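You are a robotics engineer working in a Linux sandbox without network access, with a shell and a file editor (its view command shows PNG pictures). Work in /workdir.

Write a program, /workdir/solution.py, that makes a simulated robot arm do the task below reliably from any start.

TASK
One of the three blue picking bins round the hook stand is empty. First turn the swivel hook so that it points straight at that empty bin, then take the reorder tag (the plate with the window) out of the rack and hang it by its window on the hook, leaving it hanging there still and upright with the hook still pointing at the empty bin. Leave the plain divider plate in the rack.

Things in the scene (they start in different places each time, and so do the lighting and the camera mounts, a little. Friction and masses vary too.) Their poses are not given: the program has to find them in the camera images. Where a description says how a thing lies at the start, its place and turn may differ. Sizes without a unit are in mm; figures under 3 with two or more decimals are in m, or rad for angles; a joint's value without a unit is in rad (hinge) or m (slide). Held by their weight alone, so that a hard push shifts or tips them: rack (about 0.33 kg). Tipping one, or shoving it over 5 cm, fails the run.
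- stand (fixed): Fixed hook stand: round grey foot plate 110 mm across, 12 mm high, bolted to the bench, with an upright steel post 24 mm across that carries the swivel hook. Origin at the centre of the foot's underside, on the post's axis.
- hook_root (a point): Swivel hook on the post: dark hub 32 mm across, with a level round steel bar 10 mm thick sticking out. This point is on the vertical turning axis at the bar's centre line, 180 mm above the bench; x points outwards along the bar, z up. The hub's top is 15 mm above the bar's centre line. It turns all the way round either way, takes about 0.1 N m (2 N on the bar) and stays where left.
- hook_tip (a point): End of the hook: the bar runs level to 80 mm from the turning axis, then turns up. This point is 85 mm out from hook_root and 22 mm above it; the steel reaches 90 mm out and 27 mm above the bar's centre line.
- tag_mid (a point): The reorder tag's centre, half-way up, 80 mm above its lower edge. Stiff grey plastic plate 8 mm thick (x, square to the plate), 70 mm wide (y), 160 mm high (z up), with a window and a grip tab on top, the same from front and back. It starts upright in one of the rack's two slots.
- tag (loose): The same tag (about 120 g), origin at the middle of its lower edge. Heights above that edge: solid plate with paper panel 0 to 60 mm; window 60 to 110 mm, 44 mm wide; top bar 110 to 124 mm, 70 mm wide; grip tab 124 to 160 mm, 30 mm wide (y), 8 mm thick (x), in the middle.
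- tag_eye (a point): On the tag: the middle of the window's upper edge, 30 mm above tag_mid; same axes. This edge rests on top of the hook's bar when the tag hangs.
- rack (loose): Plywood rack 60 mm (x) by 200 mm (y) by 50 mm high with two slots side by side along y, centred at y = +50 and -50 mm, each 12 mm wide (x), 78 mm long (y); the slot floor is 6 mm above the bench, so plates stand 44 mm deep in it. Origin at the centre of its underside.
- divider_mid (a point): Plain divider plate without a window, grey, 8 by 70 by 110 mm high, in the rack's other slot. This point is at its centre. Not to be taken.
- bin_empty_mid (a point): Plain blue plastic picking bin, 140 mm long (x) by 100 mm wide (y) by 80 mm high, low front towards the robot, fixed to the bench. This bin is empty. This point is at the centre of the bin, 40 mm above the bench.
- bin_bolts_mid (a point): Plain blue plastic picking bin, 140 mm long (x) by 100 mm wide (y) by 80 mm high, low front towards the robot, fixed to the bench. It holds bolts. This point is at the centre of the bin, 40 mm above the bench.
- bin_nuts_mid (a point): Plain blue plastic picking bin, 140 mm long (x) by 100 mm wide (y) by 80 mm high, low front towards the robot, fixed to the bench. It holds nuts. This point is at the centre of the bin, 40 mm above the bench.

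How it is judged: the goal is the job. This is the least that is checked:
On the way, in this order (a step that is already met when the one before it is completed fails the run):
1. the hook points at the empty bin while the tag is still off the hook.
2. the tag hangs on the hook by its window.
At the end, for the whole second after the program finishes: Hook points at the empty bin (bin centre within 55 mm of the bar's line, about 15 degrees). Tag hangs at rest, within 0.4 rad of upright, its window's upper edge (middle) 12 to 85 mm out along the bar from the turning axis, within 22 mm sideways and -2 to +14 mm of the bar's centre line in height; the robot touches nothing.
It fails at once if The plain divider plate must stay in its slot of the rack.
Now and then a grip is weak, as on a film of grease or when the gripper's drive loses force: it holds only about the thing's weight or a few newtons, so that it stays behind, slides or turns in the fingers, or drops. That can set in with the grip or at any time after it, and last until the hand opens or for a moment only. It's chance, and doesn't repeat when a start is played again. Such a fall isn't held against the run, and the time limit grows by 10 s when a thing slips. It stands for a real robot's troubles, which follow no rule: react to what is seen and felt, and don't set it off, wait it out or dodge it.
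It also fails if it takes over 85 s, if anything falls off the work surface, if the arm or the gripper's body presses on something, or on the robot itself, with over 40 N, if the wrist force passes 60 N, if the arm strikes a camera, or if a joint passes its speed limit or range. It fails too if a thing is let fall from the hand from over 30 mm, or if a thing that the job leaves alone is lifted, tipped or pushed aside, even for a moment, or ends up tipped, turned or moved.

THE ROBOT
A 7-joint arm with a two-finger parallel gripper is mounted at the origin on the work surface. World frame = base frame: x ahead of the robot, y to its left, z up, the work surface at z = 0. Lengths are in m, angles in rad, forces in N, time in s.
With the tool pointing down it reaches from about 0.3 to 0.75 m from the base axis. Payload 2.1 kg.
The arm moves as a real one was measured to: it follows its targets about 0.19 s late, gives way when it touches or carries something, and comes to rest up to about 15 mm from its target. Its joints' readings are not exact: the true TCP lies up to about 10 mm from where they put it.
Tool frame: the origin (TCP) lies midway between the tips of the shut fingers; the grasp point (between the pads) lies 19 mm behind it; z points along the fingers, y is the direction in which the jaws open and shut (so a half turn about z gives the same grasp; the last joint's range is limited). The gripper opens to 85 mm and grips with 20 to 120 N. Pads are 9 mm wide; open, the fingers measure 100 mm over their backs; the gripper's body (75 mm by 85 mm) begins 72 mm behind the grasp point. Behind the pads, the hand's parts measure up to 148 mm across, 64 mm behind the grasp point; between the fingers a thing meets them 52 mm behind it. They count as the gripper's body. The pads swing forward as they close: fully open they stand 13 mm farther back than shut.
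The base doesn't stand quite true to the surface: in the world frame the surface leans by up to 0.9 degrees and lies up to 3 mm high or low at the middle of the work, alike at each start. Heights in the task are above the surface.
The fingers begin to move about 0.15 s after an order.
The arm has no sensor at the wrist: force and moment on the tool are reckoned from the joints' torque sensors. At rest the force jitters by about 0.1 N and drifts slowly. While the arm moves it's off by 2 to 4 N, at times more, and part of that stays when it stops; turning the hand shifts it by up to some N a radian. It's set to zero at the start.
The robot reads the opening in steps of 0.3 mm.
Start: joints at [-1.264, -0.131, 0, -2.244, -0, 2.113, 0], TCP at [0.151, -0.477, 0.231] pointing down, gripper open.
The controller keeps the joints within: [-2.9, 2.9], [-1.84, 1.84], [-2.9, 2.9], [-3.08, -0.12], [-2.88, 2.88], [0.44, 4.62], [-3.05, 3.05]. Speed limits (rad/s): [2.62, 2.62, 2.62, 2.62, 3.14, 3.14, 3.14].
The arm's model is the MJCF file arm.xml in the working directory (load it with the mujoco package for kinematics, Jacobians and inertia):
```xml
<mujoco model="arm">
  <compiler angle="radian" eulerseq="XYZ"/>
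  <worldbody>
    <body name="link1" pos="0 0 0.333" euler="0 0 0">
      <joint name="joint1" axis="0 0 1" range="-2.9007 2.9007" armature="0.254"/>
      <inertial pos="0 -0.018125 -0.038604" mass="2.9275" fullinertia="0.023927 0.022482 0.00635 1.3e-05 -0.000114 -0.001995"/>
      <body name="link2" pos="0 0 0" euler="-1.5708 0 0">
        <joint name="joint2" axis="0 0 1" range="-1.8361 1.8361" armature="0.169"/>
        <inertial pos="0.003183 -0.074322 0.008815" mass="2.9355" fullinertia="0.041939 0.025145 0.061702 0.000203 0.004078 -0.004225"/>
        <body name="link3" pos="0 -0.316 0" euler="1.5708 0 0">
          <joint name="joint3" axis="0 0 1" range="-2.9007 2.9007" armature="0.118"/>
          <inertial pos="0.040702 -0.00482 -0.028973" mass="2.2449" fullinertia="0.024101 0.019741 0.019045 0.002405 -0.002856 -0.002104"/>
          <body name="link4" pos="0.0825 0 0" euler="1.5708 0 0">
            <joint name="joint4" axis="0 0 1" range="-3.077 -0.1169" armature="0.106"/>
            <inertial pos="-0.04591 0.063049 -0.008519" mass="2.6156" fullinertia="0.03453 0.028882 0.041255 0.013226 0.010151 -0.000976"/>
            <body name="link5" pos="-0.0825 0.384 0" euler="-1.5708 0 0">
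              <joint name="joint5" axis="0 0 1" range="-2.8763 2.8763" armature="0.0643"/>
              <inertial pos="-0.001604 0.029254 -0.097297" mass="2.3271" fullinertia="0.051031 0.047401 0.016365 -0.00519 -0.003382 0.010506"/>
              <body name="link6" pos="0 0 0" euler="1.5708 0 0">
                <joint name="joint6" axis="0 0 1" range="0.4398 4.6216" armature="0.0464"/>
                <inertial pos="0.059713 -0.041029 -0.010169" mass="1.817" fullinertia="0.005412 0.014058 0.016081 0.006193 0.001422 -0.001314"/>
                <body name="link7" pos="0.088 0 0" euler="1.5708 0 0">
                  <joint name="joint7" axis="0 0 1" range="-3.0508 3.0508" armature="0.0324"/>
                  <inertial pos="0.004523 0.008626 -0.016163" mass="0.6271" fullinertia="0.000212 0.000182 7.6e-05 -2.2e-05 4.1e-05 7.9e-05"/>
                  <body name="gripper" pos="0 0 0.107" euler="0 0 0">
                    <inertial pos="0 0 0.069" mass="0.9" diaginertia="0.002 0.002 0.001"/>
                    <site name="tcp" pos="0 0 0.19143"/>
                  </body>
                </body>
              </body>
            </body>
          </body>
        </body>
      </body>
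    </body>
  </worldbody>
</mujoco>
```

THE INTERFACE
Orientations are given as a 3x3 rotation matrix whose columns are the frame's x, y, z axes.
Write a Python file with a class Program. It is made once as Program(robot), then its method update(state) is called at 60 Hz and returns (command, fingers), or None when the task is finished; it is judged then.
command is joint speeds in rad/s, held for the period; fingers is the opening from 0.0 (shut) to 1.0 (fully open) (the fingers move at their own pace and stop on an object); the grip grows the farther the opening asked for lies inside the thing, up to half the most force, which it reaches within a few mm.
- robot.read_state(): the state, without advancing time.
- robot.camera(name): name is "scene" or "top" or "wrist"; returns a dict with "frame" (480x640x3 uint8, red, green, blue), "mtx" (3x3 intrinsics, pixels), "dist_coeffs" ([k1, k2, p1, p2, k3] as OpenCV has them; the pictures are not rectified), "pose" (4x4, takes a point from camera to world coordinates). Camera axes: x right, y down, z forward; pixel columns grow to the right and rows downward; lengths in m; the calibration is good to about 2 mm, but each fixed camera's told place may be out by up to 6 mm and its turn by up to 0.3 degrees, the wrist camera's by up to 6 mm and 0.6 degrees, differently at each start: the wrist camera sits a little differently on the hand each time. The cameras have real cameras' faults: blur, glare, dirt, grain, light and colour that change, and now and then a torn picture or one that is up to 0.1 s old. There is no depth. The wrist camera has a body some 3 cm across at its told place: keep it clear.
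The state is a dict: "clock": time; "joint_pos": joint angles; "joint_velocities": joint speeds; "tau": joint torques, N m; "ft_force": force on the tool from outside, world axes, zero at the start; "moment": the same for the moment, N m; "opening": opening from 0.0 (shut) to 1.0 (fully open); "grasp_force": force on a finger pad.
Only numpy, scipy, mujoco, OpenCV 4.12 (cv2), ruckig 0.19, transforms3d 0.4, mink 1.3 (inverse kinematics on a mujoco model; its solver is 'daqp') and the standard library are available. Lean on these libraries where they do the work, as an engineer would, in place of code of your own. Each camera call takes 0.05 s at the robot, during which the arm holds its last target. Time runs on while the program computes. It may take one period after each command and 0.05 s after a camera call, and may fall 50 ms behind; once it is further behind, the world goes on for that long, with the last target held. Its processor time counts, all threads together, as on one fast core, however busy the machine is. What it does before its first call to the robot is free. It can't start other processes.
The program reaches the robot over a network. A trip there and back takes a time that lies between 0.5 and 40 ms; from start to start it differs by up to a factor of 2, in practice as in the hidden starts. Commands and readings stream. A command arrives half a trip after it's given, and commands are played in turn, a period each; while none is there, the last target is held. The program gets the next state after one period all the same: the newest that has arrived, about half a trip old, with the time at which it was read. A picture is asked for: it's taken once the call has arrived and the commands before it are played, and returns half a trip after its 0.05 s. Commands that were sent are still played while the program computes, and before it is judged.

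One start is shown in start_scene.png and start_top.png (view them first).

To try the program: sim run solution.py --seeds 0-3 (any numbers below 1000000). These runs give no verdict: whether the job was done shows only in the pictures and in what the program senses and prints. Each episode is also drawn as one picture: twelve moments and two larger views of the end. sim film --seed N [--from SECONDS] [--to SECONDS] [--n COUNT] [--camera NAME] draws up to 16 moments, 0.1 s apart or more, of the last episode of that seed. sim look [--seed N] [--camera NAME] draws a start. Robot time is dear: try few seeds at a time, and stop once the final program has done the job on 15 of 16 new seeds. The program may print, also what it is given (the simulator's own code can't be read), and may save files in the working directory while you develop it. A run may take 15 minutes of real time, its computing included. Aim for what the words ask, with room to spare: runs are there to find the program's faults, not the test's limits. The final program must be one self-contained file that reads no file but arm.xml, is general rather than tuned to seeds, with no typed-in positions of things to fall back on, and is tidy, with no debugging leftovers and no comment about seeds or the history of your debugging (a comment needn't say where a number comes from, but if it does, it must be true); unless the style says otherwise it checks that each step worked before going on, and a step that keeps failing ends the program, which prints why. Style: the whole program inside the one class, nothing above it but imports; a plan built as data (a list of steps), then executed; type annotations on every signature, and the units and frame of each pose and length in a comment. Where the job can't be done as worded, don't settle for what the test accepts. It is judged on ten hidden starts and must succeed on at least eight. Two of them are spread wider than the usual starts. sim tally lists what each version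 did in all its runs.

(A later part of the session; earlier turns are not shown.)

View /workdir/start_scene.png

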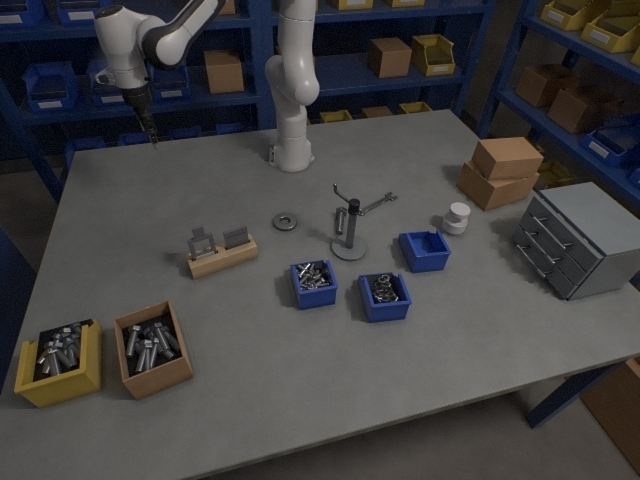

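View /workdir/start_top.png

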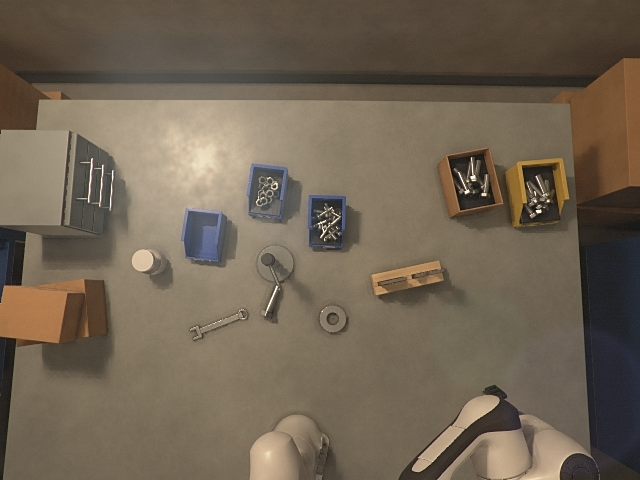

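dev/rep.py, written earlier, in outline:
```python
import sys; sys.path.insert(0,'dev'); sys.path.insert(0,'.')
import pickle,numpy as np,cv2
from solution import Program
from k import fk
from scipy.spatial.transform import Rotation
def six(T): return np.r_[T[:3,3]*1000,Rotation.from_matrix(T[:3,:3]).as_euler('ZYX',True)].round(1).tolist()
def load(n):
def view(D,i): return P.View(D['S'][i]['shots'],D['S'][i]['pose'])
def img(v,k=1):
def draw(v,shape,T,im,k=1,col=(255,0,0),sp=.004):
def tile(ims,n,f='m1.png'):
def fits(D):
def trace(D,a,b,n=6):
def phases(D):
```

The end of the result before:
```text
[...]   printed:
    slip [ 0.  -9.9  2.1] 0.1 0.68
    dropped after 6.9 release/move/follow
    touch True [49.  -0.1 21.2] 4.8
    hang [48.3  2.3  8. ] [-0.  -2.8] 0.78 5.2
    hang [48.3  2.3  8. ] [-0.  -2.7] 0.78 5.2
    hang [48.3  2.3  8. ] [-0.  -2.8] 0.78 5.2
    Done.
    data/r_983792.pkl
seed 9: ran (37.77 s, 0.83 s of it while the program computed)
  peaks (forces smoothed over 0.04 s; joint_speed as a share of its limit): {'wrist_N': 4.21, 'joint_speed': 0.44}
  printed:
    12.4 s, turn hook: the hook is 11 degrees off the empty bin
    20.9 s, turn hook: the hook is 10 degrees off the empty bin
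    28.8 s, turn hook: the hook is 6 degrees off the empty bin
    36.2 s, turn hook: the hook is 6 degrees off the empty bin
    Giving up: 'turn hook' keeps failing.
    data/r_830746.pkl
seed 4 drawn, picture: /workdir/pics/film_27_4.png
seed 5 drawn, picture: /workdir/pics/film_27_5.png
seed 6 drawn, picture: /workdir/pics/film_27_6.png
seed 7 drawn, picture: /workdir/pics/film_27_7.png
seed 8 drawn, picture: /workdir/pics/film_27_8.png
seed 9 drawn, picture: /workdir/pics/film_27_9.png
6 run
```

```bash
cd /workdir; python3 - <<'E'
import sys,os; sys.path.insert(0,'dev')
from rep import *
for n in ('898911','780814','498884','460580','983792','830746'):
    D=load(n);H=[f for f in D['F'] if f['by']=='sight_hook' and f['shape']=='stand_and_bar']
    for a,b in zip(H,H[1:]):
        X=np.array([(np.linalg.inv(P.level(b['T']))@fk(l['st']['joint_pos']))[:3,3] for l in D['L'] if a['t']<l['st']['clock']<b['t']]);X=X[(X[:,2]<-.01)&(X[:,0]>0.03)]
        print(n,six(a['T']),six(b['T']),round(b['score'],2),(X[np.argmin(abs(X[:,1]))]*1000).round(1) if len(X) else '')
D=load('830746');trace(D,4,22,15);pics(D);os.rename('m1.png','m2.png')
ims=[]
for n in ('780814','498884','460580'):
    D=load(n);ims+=[cv2.resize(img(view(D,i)),(480,360),interpolation=cv2.INTER_AREA) if D['S'][i]['cam']=='wrist' else img(view(D,i),2)[300:660,360:840] for i in range(len(D['S'])-4,len(D['S']))]
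tile(ims,4)
E
```

View /workdir/m2.png

View /workdir/m1.png

```text
898911 [532.2, 168.9, 176.7, -177.9, 0.7, -0.3] [531.4, 171.0, 175.6, -52.3, -0.8, 0.3] 0.94 [ 53.6 -17.6 -17.8]
898911 [531.4, 171.0, 175.6, -52.3, -0.8, 0.3] [531.2, 173.2, 174.5, -50.5, -1.3, -0.0] 0.77 [ 176.  -273.1  -17.6]
898911 [531.2, 173.2, 174.5, -50.5, -1.3, -0.0] [531.4, 169.9, 175.3, -51.5, -0.8, 0.6] 0.8 
898911 [531.4, 169.9, 175.3, -51.5, -0.8, 0.6] [531.5, 170.8, 176.1, -51.7, -0.7, 0.3] 0.9 
898911 [531.5, 170.8, 176.1, -51.7, -0.7, 0.3] [531.9, 169.0, 176.3, -52.2, -0.2, 0.7] 0.87 
780814 [498.7, 149.6, 179.1, 134.0, 0.3, -0.8] [499.1, 153.3, 177.5, -51.7, -1.0, 0.3] 1.06 [ 54.8 -17.  -17.4]
780814 [499.1, 153.3, 177.5, -51.7, -1.0, 0.3] [498.9, 156.6, 176.0, -52.0, -1.7, 0.1] 1.05 [ 216.8 -297.3  -13.6]
780814 [498.9, 156.6, 176.0, -52.0, -1.7, 0.1] [499.0, 149.6, 176.9, -51.6, -0.2, 0.7] 1.07 
498884 [532.3, 44.6, 175.1, -137.9, 0.4, 0.4] [530.8, 47.1, 175.0, -47.2, -0.8, 0.2] 0.88 [ 54.9 -17.2 -19.2]
498884 [530.8, 47.1, 175.0, -47.2, -0.8, 0.2] [531.5, 45.7, 175.1, -47.3, -0.8, 0.4] 0.77 [ 209.4 -215.   -20.6]
498884 [531.5, 45.7, 175.1, -47.3, -0.8, 0.4] [531.7, 44.8, 175.8, -47.1, -0.5, 0.4] 0.84 
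460580 [528.9, 56.6, 173.2, 156.3, 0.8, -0.1] [527.0, 56.0, 173.4, 62.5, -0.8, -0.7] 1.03 [ 51.1  19.2 -19.5]
983792 [531.2, 24.1, 176.8, -142.2, 0.4, -0.0] [531.5, 28.3, 174.8, -47.3, -0.6, -0.4] 0.92 [ 55.1 -19.3 -17.1]
983792 [531.5, 28.3, 174.8, -47.3, -0.6, -0.4] [531.3, 28.8, 174.7, -47.5, -0.9, -0.2] 0.88 [ 233.9 -252.9  -31.3]
983792 [531.3, 28.8, 174.7, -47.5, -0.9, -0.2] [531.5, 27.9, 175.1, -49.0, -0.5, -0.2] 0.84 
983792 [531.5, 27.9, 175.1, -49.0, -0.5, -0.2] [531.4, 24.5, 175.4, -49.4, -0.1, 0.2] 0.82 
830746 [527.4, 65.0, 172.9, -157.7, 0.6, -0.5] [523.3, 66.3, 174.9, 7.5, -1.0, 0.6] 0.96 [ 57.2 -10.8 -20.5]
830746 [523.3, 66.3, 174.9, 7.5, -1.0, 0.6] [526.5, 65.4, 176.8, 7.7, -0.6, 0.4] 1.11 
830746 [526.5, 65.4, 176.8, 7.7, -0.6, 0.4] [523.5, 66.4, 176.8, 8.1, -1.0, 0.5] 0.96 [ 55.5 -10.9 -18. ]
830746 [523.5, 66.4, 176.8, 8.1, -1.0, 0.5] [521.7, 69.2, 176.8, 3.7, -2.2, -1.0] 0.87 
830746 [521.7, 69.2, 176.8, 3.7, -2.2, -1.0] [523.6, 66.5, 176.8, 12.6, -0.9, 0.4] 0.98 [ 50.5 -10.6 -18.1]
830746 [523.6, 66.5, 176.8, 12.6, -0.9, 0.4] [526.6, 65.4, 176.8, 12.8, -0.6, 0.4] 1.09 
830746 [526.6, 65.4, 176.8, 12.8, -0.6, 0.4] [523.2, 65.8, 176.6, 12.7, -1.1, 0.7] 0.9 [ 55.  -14.1 -17.5]
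4.15 turn_hook/settle [474.  78. 218.] [-0.6 -1.4  0.1] [ 1.   1.2 -2.4] [-0.21  0.07 -0.06] 0.00 0.000 0.0
4.40 turn_hook/move/follow [474.  78. 218.] [-1.1  0.2 -1.7] [ 0.1  1.2 -1.7] [-0.14  0.03  0.02] 0.00 0.000 0.0
4.65 turn_hook/move/follow [474.  78. 208.] [-0.4 -0.5  8.2] [ 0.2  1.1 -1. ] [-0.12 -0.01  0.05] 0.00 0.000 0.0
4.90 turn_hook/move/follow [474.  78. 183.] [-1.8 -0.6 20.1] [0.2 1.2 0.4] [-0.   -0.01  0.01] 0.00 0.000 0.0
5.15 turn_hook/move/follow [474.  78. 160.] [-1.1 -0.4 17.3] [-1.  -0.  -0.6] [-0.02 -0.08  0.09] 0.00 0.000 0.0
5.40 turn_hook/follow [474.  78. 155.] [-1.5 -0.5  3.4] [-0.2 -0.3 -1.3] [-0.03 -0.02  0.01] 0.00 0.000 0.0
5.65 turn_hook/follow [473.  75. 155.] [-0.3  2.   0.6] [-0.7 -0.5 -0.6] [ 0.02 -0.04  0.03] 0.00 0.000 0.0
5.90 turn_hook/follow [472.  65. 155.] [1.3 8.7 0.5] [-0.6 -0.1 -2. ] [-0.11  0.    0.05] 0.00 0.000 0.0
6.15 turn_hook/follow [475.  49. 155.] [-0.7 14.  -0.9] [-1.1  0.8 -1.5] [-0.12 -0.02  0.11] 0.00 0.000 0.0
6.40 turn_hook/follow [482.  33. 155.] [-6.  17.5 -0.7] [-1.   3.6 -2.8] [0.79 0.2  0.07] 0.00 0.000 1.7
6.65 turn_hook/follow [494.  21. 155.] [-14.5  12.   -0. ] [-1.6  3.5 -2. ] [0.63 0.37 0.05] 0.00 0.000 1.2
6.90 turn_hook/follow [510.  13. 155.] [-15.4   9.    0.4] [-3.1  2.  -0.6] [0.57 0.51 0.11] 0.00 -0.000 1.4
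7.15 turn_hook/follow [527.  10. 155.] [-17.4   4.8  -0.2] [-3.9  0.6 -1.6] [0.35 0.58 0.13] 0.00 -0.000 1.0
7.40 turn_hook/follow [544.  13. 155.] [-18.1  -0.9  -0.3] [-4.3  0.3 -1.5] [0.24 0.8  0.11] 0.00 -0.000 1.2
7.65 turn_hook/follow [560.  21. 155.] [-17.2  -7.4  -0.5] [-4.1 -1.  -1.4] [-0.05  0.8   0.11] 0.00 -0.000 1.1
7.90 turn_hook/follow [572.  33. 155.] [-13.  -11.8  -0.4] [-3.2 -1.6 -1.9] [-0.32  0.61  0.1 ] 0.00 -0.000 0.9
8.15 turn_hook/follow [580.  48. 155.] [-10.  -13.4  -0.7] [-3.6 -2.7 -1.9] [-0.44  0.56  0.11] 0.00 -0.000 0.9
8.40 turn_hook/follow [582.  60. 155.] [ -4.8 -11.4  -1. ] [-3.5 -2.9 -2.4] [-0.55  0.4   0.15] 0.00 -0.000 0.8
8.65 turn_hook/follow [582.  64. 155.] [-2.2 -5.5 -0.7] [-3.5 -2.3 -2. ] [-0.6   0.33  0.17] 0.00 -0.000 0.8
8.90 turn_hook/settle [582.  65. 155.] [-2.2 -3.2 -0.7] [-2.8 -2.5 -1.9] [-0.61  0.41  0.12] 0.00 -0.000 0.8
9.15 turn_hook/settle [582.  65. 155.] [-1.5 -2.4 -0.6] [-2.7 -2.4 -1.9] [-0.56  0.33  0.12] 0.00 -0.000 0.8
9.40 turn_hook/settle [582.  65. 155.] [-1.4 -2.3 -0.6] [-2.7 -2.5 -1.9] [-0.56  0.33  0.12] 0.00 -0.000 0.7
9.65 turn_hook/settle [582.  65. 155.] [-1.3 -2.1 -0.6] [-2.7 -2.6 -2.1] [-0.56  0.33  0.12] 0.00 -0.000 0.8
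9.90 turn_hook/settle [582.  65. 155.] [-1.1 -1.8 -0.6] [-2.8 -2.6 -1.5] [-0.54  0.31  0.13] 0.00 -0.000 0.7
10.15 turn_hook/move/follow [582.  64. 155.] [-0.9 -1.4 -0.6] [-3.  -2.8 -2.1] [-0.56  0.32  0.13] 0.00 -0.000 0.7
10.40 turn_hook/move/follow [581.  54. 155.] [ 0.4  8.1 -0.4] [-1.8 -0.6 -1.9] [-0.09 -0.01  0.11] 0.00 -0.000 0.0
10.65 turn_hook/rise/move/follow [581.  54. 157.] [ 2.4  4.2 -1.6] [-1.7  0.7 -2. ] [-0.17  0.    0.17] 0.00 0.000 0.0
10.90 turn_hook/rise/move/follow [581.  54. 193.] [  3.5   0.4 -31.4] [-1.2 -0.  -3.1] [-0.18 -0.    0.13] 0.00 0.000 0.0
11.15 turn_hook/rise/move/follow [581.  54. 224.] [  5.    0.6 -21.7] [-1.6 -0.4 -1.9] [-0.21 -0.01  0.13] 0.00 0.000 0.0
11.40 turn_hook/move/follow [582.  57. 227.] [ 1.5 -2.7 -1.7] [-0.8 -0.9 -0.7] [-0.09  0.04  0.03] 1.00 0.000 0.0
11.65 turn_hook/move/follow [584.  80. 241.] [ -1.3 -16.2  -9.6] [-0.8 -2.5 -1.4] [-0.06  0.   -0.02] 1.00 0.392 0.0
11.90 turn_hook/settle [584.  84. 243.] [-1.  -2.5 -2.7] [-1.5 -2.1 -2.1] [-0.05  0.03  0.02] 1.00 0.831 0.0
12.15 turn_hook/settle [584.  84. 243.] [0.4 0.8 0.8] [-1.2 -2.2 -2.4] [-0.12  0.01  0.03] 1.00 0.998 0.0
12.40 turn_hook/settle [584.  84. 243.] [ 0.2  0.9 -0.8] [-0.7 -1.9 -1.9] [-0.08 -0.01  0.  ] 1.00 0.998 0.0
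12.88 find_hook/move/follow [570.  76. 247.] [14.3  8.3 -4.9] [-0.8 -1.8 -1.8] [-0.04 -0.   -0.  ] 1.00 0.998 0.0
13.12 find_hook/move/follow [520.  50. 262.] [ 50.2  23.3 -14.2] [ 1.7 -0.6 -2.4] [-0.09 -0.07 -0.09] 1.00 0.998 0.0
13.38 find_hook/move/follow [492.  35. 270.] [27.6 11.  -3.4] [-1.8 -1.9 -1.5] [-0.17  0.05  0.06] 1.00 0.998 0.0
13.62 find_hook/settle [492.  35. 270.] [1.3 2.9 1.8] [-1.3 -0.4 -2.2] [-0.19  0.12  0.03] 1.00 0.998 0.0
13.88 find_hook/settle [492.  35. 270.] [-0.4  0.6 -0.1] [-0.4 -0.7 -2.5] [-0.2   0.06  0.  ] 1.00 0.998 0.0
14.38 turn_hook/move/follow [506.  36. 262.] [-14.1  -0.2   8.1] [-0.7 -0.9 -2.9] [-0.2   0.11 -0.01] 0.00 0.872 0.0
14.62 turn_hook/move/follow [554.  38. 234.] [-40.6  -1.5  26.2] [-1.6 -1.5 -1.1] [-0.08  0.06 -0.  ] 0.00 0.433 0.0
14.88 turn_hook/move/follow [575.  40. 222.] [-19.3   0.1   8.2] [-1.3  0.3 -0.7] [-0.02 -0.17  0.18] 0.00 0.007 0.0
15.12 turn_hook/settle [575.  40. 222.] [ 0.5  0.8 -2.1] [-0.6  0.2 -1.4] [-0.08 -0.1   0.12] 0.00 0.000 0.0
15.38 turn_hook/move/follow [575.  40. 222.] [3.  0.9 0.6] [-0.8 -0.1 -0.8] [-0.09 -0.01  0.04] 0.00 0.000 0.0
15.62 turn_hook/move/follow [575.  40. 212.] [1.9 0.8 9.4] [ 0.1 -0.1 -0.3] [-0.04 -0.03  0.01] 0.00 0.000 0.0
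15.88 turn_hook/move/follow [575.  40. 187.] [-1.2  0.6 20.4] [0.8 0.9 0.6] [ 0.   -0.02 -0.03] 0.00 0.000 0.0
16.12 turn_hook/move/follow [575.  40. 164.] [-0.5  0.7 17.9] [-0.5 -0.  -0.3] [ 0.01 -0.06  0.07] 0.00 0.000 0.0
16.38 turn_hook/follow [575.  40. 159.] [-0.7  0.7  3.7] [-1.4 -0.4 -0.9] [ 0.02 -0.09  0.11] 0.00 0.000 0.0
16.62 turn_hook/follow [576.  42. 159.] [-1.2 -1.6  1.5] [-1.6 -0.9 -0.6] [-0.   -0.07  0.12] 0.00 0.000 0.0
16.88 turn_hook/follow [580.  51. 159.] [-4.7 -9.   1.3] [-1.2 -1.6 -0.9] [-0.05 -0.06  0.07] 0.00 0.000 0.0
17.12 turn_hook/follow [581.  61. 159.] [-5.  -8.4  0.7] [-1.  -2.3 -1.5] [-0.02 -0.02 -0.  ] 0.00 0.000 0.0
17.38 turn_hook/follow [582.  65. 159.] [-1.8 -3.9  0.3] [-0.9 -1.9 -1.6] [-0.06 -0.02  0.01] 0.00 0.000 0.0
17.62 turn_hook/settle [582.  65. 159.] [-1.7 -2.2 -0. ] [-1.1 -3.3 -1. ] [-0.37  0.05  0.02] 0.00 -0.000 0.6
17.88 turn_hook/settle [582.  65. 159.] [-1.7 -2.2 -0.1] [-1.2 -3.2 -0.9] [-0.37  0.05  0.01] 0.00 -0.000 0.7
18.12 turn_hook/settle [582.  65. 159.] [-1.7 -2.2 -0. ] [-1.2 -3.4 -0.8] [-0.4   0.06  0.03] 0.00 -0.000 0.7
18.38 turn_hook/settle [582.  65. 159.] [-1.7 -2.2 -0. ] [-1.4 -3.5 -0.9] [-0.45  0.07  0.03] 0.00 -0.000 0.8
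18.62 turn_hook/settle [582.  65. 159.] [-1.7 -1.8 -0. ] [-1.5 -3.5 -1. ] [-0.47  0.17  0.03] 0.00 -0.000 0.8
18.88 turn_hook/move/follow [581.  64. 159.] [-1.6 -0.8 -0. ] [-1.7 -3.3 -0.9] [-0.47  0.21  0.05] 0.00 -0.000 0.8
19.12 turn_hook/move/follow [580.  54. 159.] [-0.1  8.3  0.2] [-0.9 -1.2 -0.9] [ 0.01 -0.01  0.02] 0.00 0.000 0.0
19.38 turn_hook/rise/move/follow [580.  54. 164.] [ 1.7  3.8 -4.1] [ 0.2  0.1 -1.9] [-0.14  0.05 -0.02] 0.00 0.000 0.0
19.62 turn_hook/rise/move/follow [580.  54. 203.] [  5.8   0.7 -33.5] [-0.2  0.2 -2.4] [-0.06 -0.    0.01] 0.00 0.000 0.0
19.88 turn_hook/rise/move/follow [580.  54. 225.] [  5.6   0.7 -15.3] [ 0.3 -0.9 -1.8] [-0.18  0.08 -0.06] 0.00 0.000 0.0
20.12 turn_hook/move/follow [581.  61. 230.] [ 2.1 -5.9 -4.1] [-0.7 -0.6 -3.3] [-0.3   0.1   0.02] 1.00 0.041 0.0
20.38 turn_hook/move/follow [583.  83. 246.] [  0.6 -14.7 -11.1] [-1.  -0.3 -2.6] [-0.2   0.05  0.07] 1.00 0.480 0.0
20.62 turn_hook/settle [583.  84. 247.] [ 0.6 -1.7 -3.2] [-1.1 -1.4 -1.5] [-0.05  0.01  0.05] 1.00 0.920 0.0
20.88 turn_hook/settle [583.  84. 247.] [1.4 0.7 0.9] [-0.5 -1.4 -0.9] [-0.01 -0.01 -0.02] 1.00 0.998 0.0
21.36 find_hook/move/follow [576.  80. 249.] [ 8.9  4.9 -3.9] [-0.3 -1.  -1. ] [-0.06 -0.02  0.01] 1.00 0.998 0.0
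21.61 find_hook/move/follow [530.  55. 262.] [ 47.3  22.6 -12.1] [ 1.6  1.2 -2. ] [-0.08 -0.07 -0.01] 1.00 0.998 0.0
21.86 find_hook/move/follow [494.  36. 271.] [35.  14.2 -6.6] [-0.8  0.3 -2.5] [-0.3   0.1   0.08] 1.00 0.998 0.0
```

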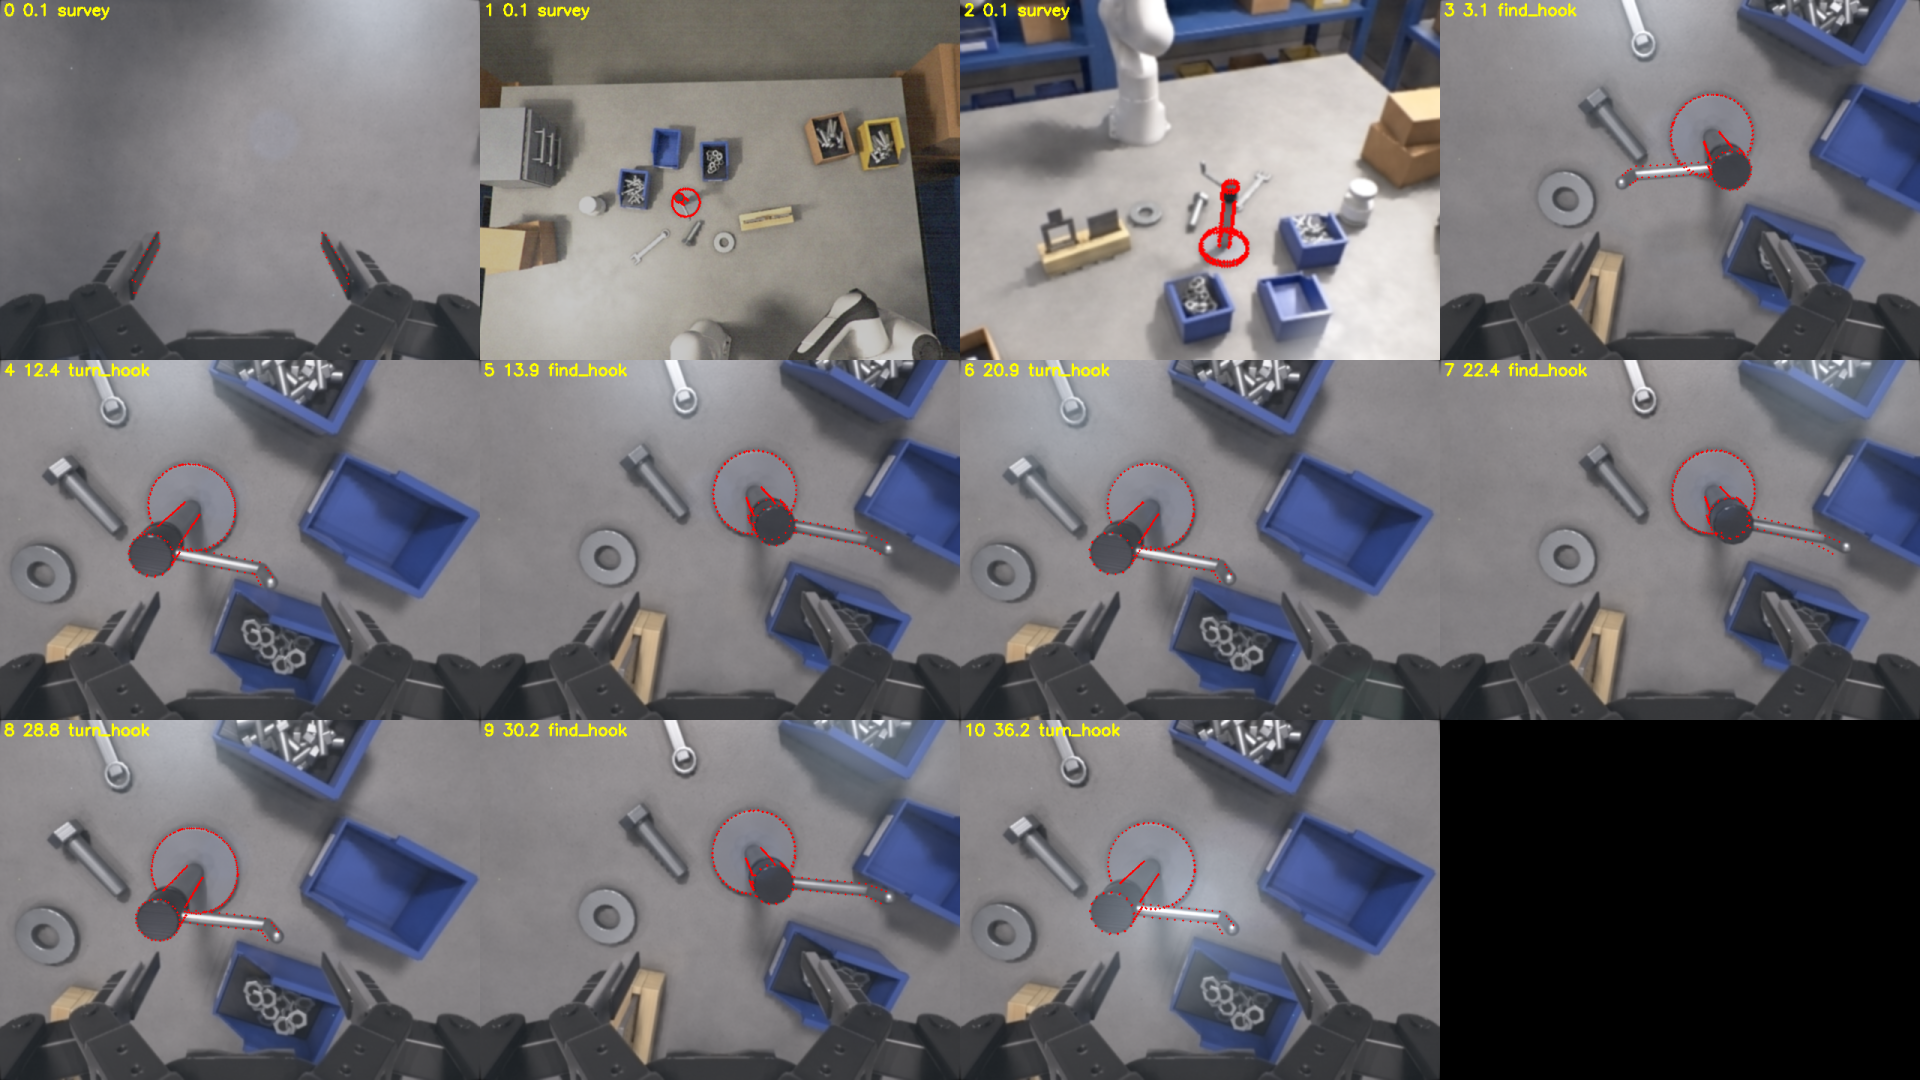

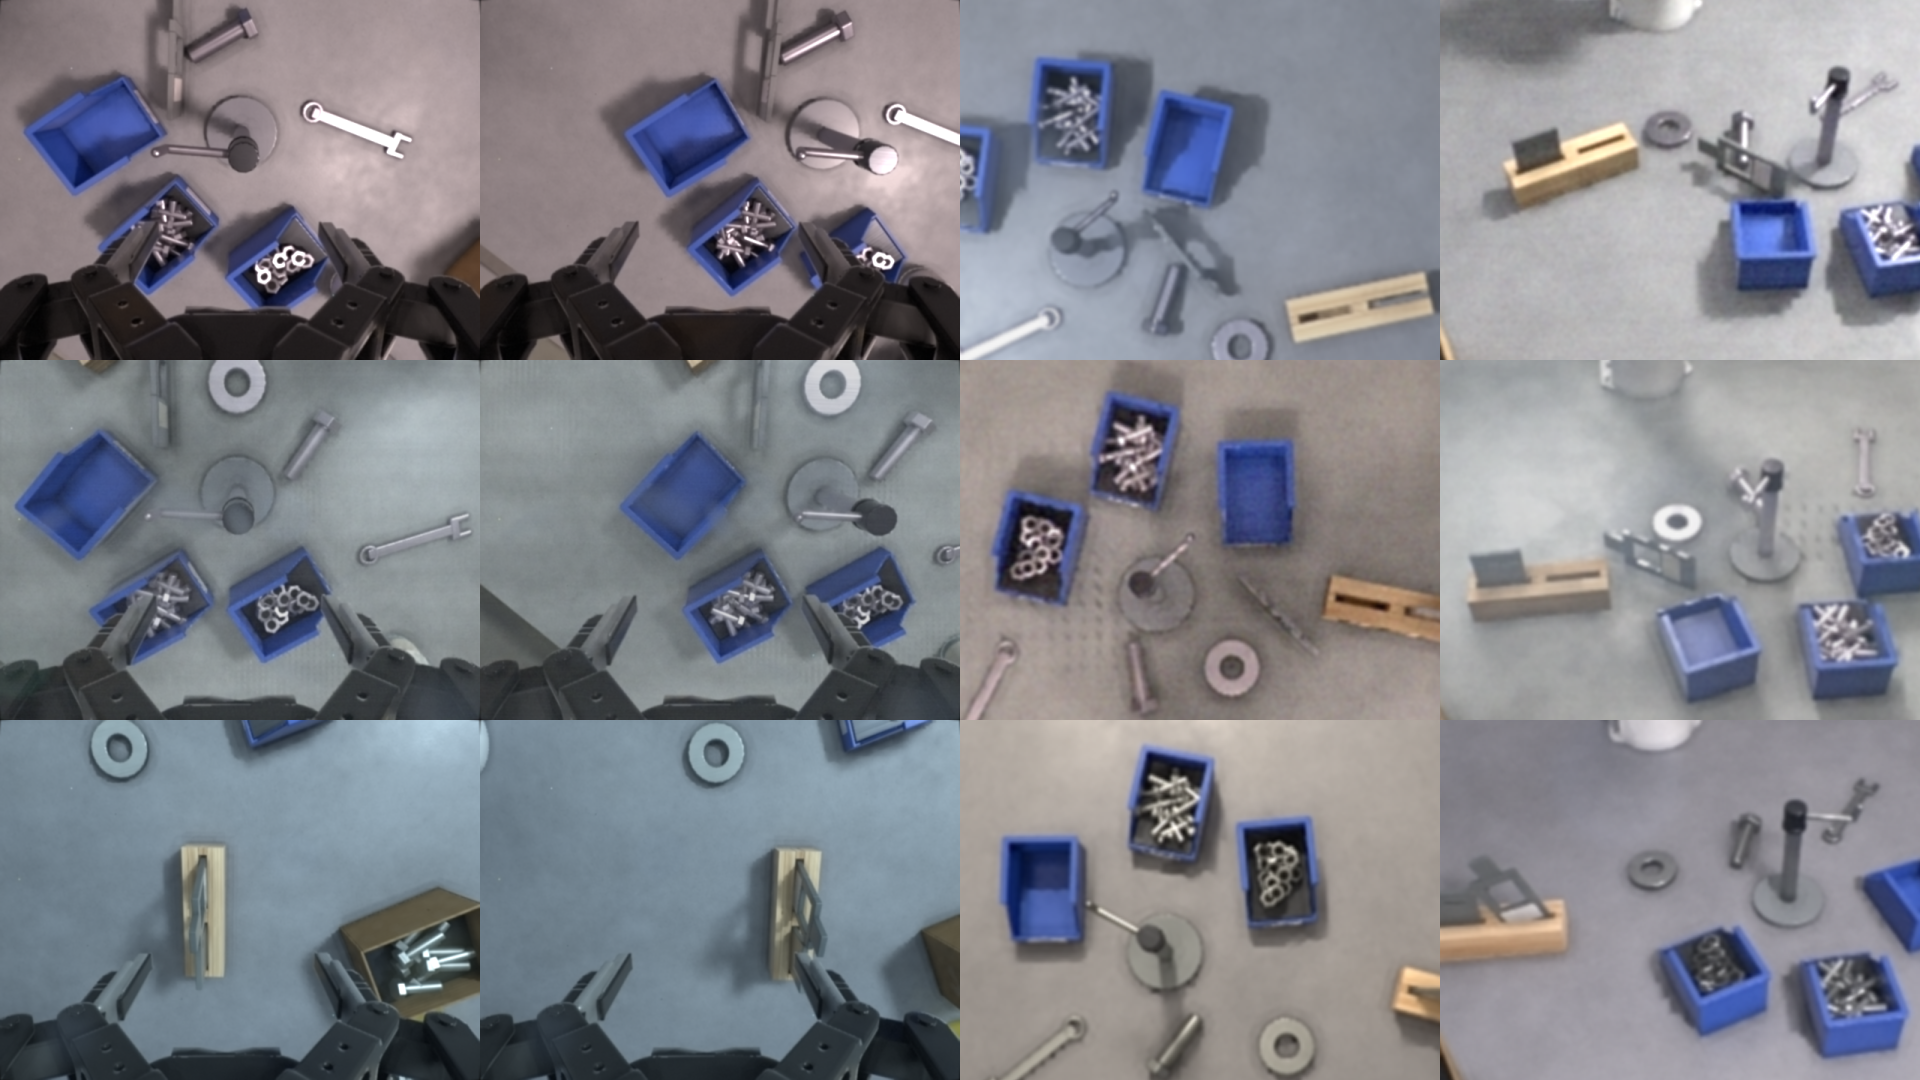

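```bash
cd /workdir; python3 - <<'E'
import sys,os; sys.path.insert(0,'dev')
from rep import *
ims=[];w=[]
for n in ('898911','780814','498884','983792'):
    D=load(n);f=[f for f in D['F'] if f['by']=='line_up'][0];i=f['ids'][0];S=D['S'][i];v=view(D,i);im=img(v,4)
    draw(v,P.stand_and_bar,S['hook'],im,4);draw(v,P.tag_shape,S['hand']@S['hold'],im,4,(0,255,0))
    c=(v.project(S['hook'][:3,3])*4).astype(int);ims.append(im[c[1]-150:c[1]+350,c[0]-280:c[0]+200])
    T,s=P.fit([v],P.stand_and_bar,S['hook'],[.01,.01,0,.1,.02,.02],(1,0),.002);print(n,six(np.linalg.inv(S['hook'])@T),s,six(S['hold']),six(D['F'][0]['T']))
    v=view(D,i-1);im=img(v,2);draw(v,P.stand_and_bar,S['hook'],im,2);draw(v,P.tag_shape,S['hand']@S['hold'],im,2,(0,255,0));w.append(im[230:730,580:1060])
    for f in D['F']:
        if f['by'] in('find_tag_in_rack',): print('   ',f['shape'],six(f['T']),round(f['score'],2))
tile(ims+w,4)
E
```

View /workdir/m1.png

```text
898911 [-0.9, -0.7, 0.0, 7.4, 1.5, -0.2] 0.5900593996047974 [0.5, 0.0, -13.1, 89.9, 0.1, 0.1] [-1.9, 0.9, -3.1, 0.0, 0.0, 0.0]
    rack_shape [440.2, -188.2, 47.4, -168.0, 0.7, -1.1] 0.98
    tag_head [451.0, -230.6, 113.4, -169.2, -2.2, -0.0] 0.3
    tag_head [430.4, -137.9, 113.4, -168.4, 0.1, -0.0] 0.78
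    rack_shape [440.4, -185.5, 48.6, -168.1, 0.7, -1.1] 1.32
    racked_tag [429.9, -135.3, 114.6, -168.4, 0.3, -0.0] 0.89
780814 [-1.7, -0.9, 0.1, 3.9, 1.5, 0.3] 0.5933142900466919 [0.4, 0.0, -13.4, 89.9, 0.1, 0.1] [-4.7, 1.9, -3.2, 0.0, 0.0, 0.0]
    rack_shape [402.5, -250.3, 52.0, -170.7, 0.7, 0.8] 1.02
    tag_head [406.7, -296.7, 118.0, -170.5, 2.2, 0.0] 0.38
    tag_head [394.5, -201.0, 118.0, -171.4, -0.2, 0.0] 0.9
    rack_shape [403.8, -245.9, 50.3, -170.6, 0.7, 0.9] 1.35
    racked_tag [395.5, -195.8, 116.3, -172.0, 0.1, 0.0] 0.91
498884 [1.5, 0.2, 0.0, 7.4, 1.5, -0.9] 0.6192803382873535 [-0.2, 0.0, -13.2, 89.9, 0.1, 0.1] [-0.7, 2.6, 4.6, 0.0, 0.0, 0.0]
    rack_shape [502.9, -305.8, 50.1, 167.7, 1.6, 1.1] 0.86
    tag_head [488.2, -353.8, 116.1, 168.4, 2.2, 0.0] 0.3
    tag_head [513.0, -257.1, 116.1, 167.9, 0.3, 0.0] 0.67
    rack_shape [503.0, -303.0, 49.3, 168.1, 1.6, 1.1] 1.24
    racked_tag [513.5, -253.3, 115.3, 168.2, 0.4, 0.0] 0.85
983792 [-2.4, -1.5, 0.0, 7.4, 1.5, 0.3] 0.4906831681728363 [-0.1, 0.0, -12.8, 89.9, 0.1, 0.1] [0.8, -1.5, 1.0, 0.0, 0.0, 0.0]
    rack_shape [493.5, -367.5, 53.1, 174.6, 1.2, 0.4] 0.86
    tag_head [484.2, -417.2, 119.1, 174.8, 2.2, -0.0] 0.48
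    tag_head [497.5, -318.1, 119.1, 174.4, 0.2, -0.0] 0.8
    rack_shape [495.2, -364.3, 49.5, 174.7, 1.2, 0.4] 1.42
    racked_tag [500.1, -313.2, 115.5, 174.0, 0.3, -0.0] 0.93
```

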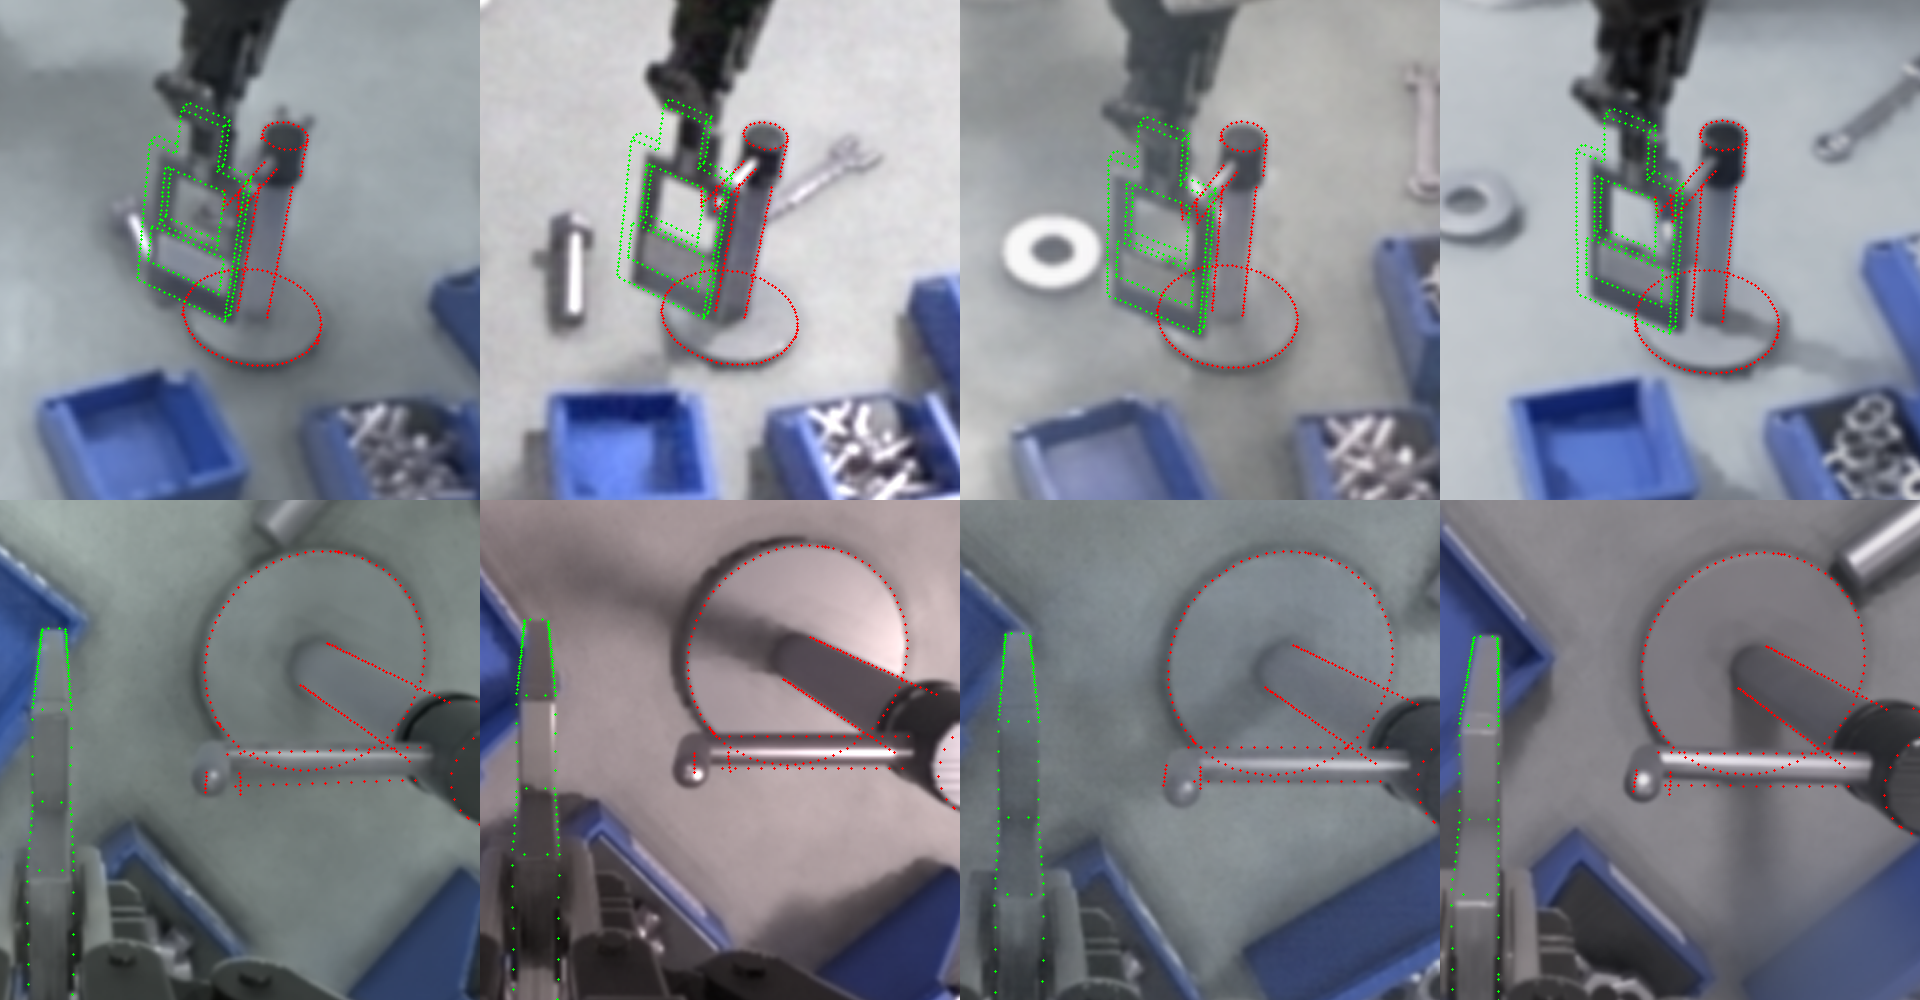

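```bash
cd /workdir; python3 - <<'E'
import sys,os; sys.path.insert(0,'dev')
from rep import *
ims=[]
for n,i in (('898911',4),('780814',4),('983792',3),('830746',4)):
    D=load(n);f=[f for f in D['F'] if f['ids']==[i]][-1];v=view(D,i);im=img(v,5);draw(v,P.stand_and_bar,f['T'],im,5,sp=.003);print(six(f['T']))
    p=np.vstack([v.project((f['T']@x)[:3]) for x in ([0,0,0,1],[.085,0,.02,1],[0,0,-.17,1])]);c=((p.min(0)+p.max(0))/2*5).astype(int)
    ims.append(im[c[1]-480:c[1]+380,c[0]-580:c[0]+580])
tile(ims,2)
E
```

View /workdir/m1.png

```text
[531.4, 171.0, 175.6, -52.3, -0.8, 0.3]
[499.1, 153.3, 177.5, -51.7, -1.0, 0.3]
[531.2, 24.1, 176.8, -142.2, 0.4, -0.0]
[523.3, 66.3, 174.9, 7.5, -1.0, 0.6]
```

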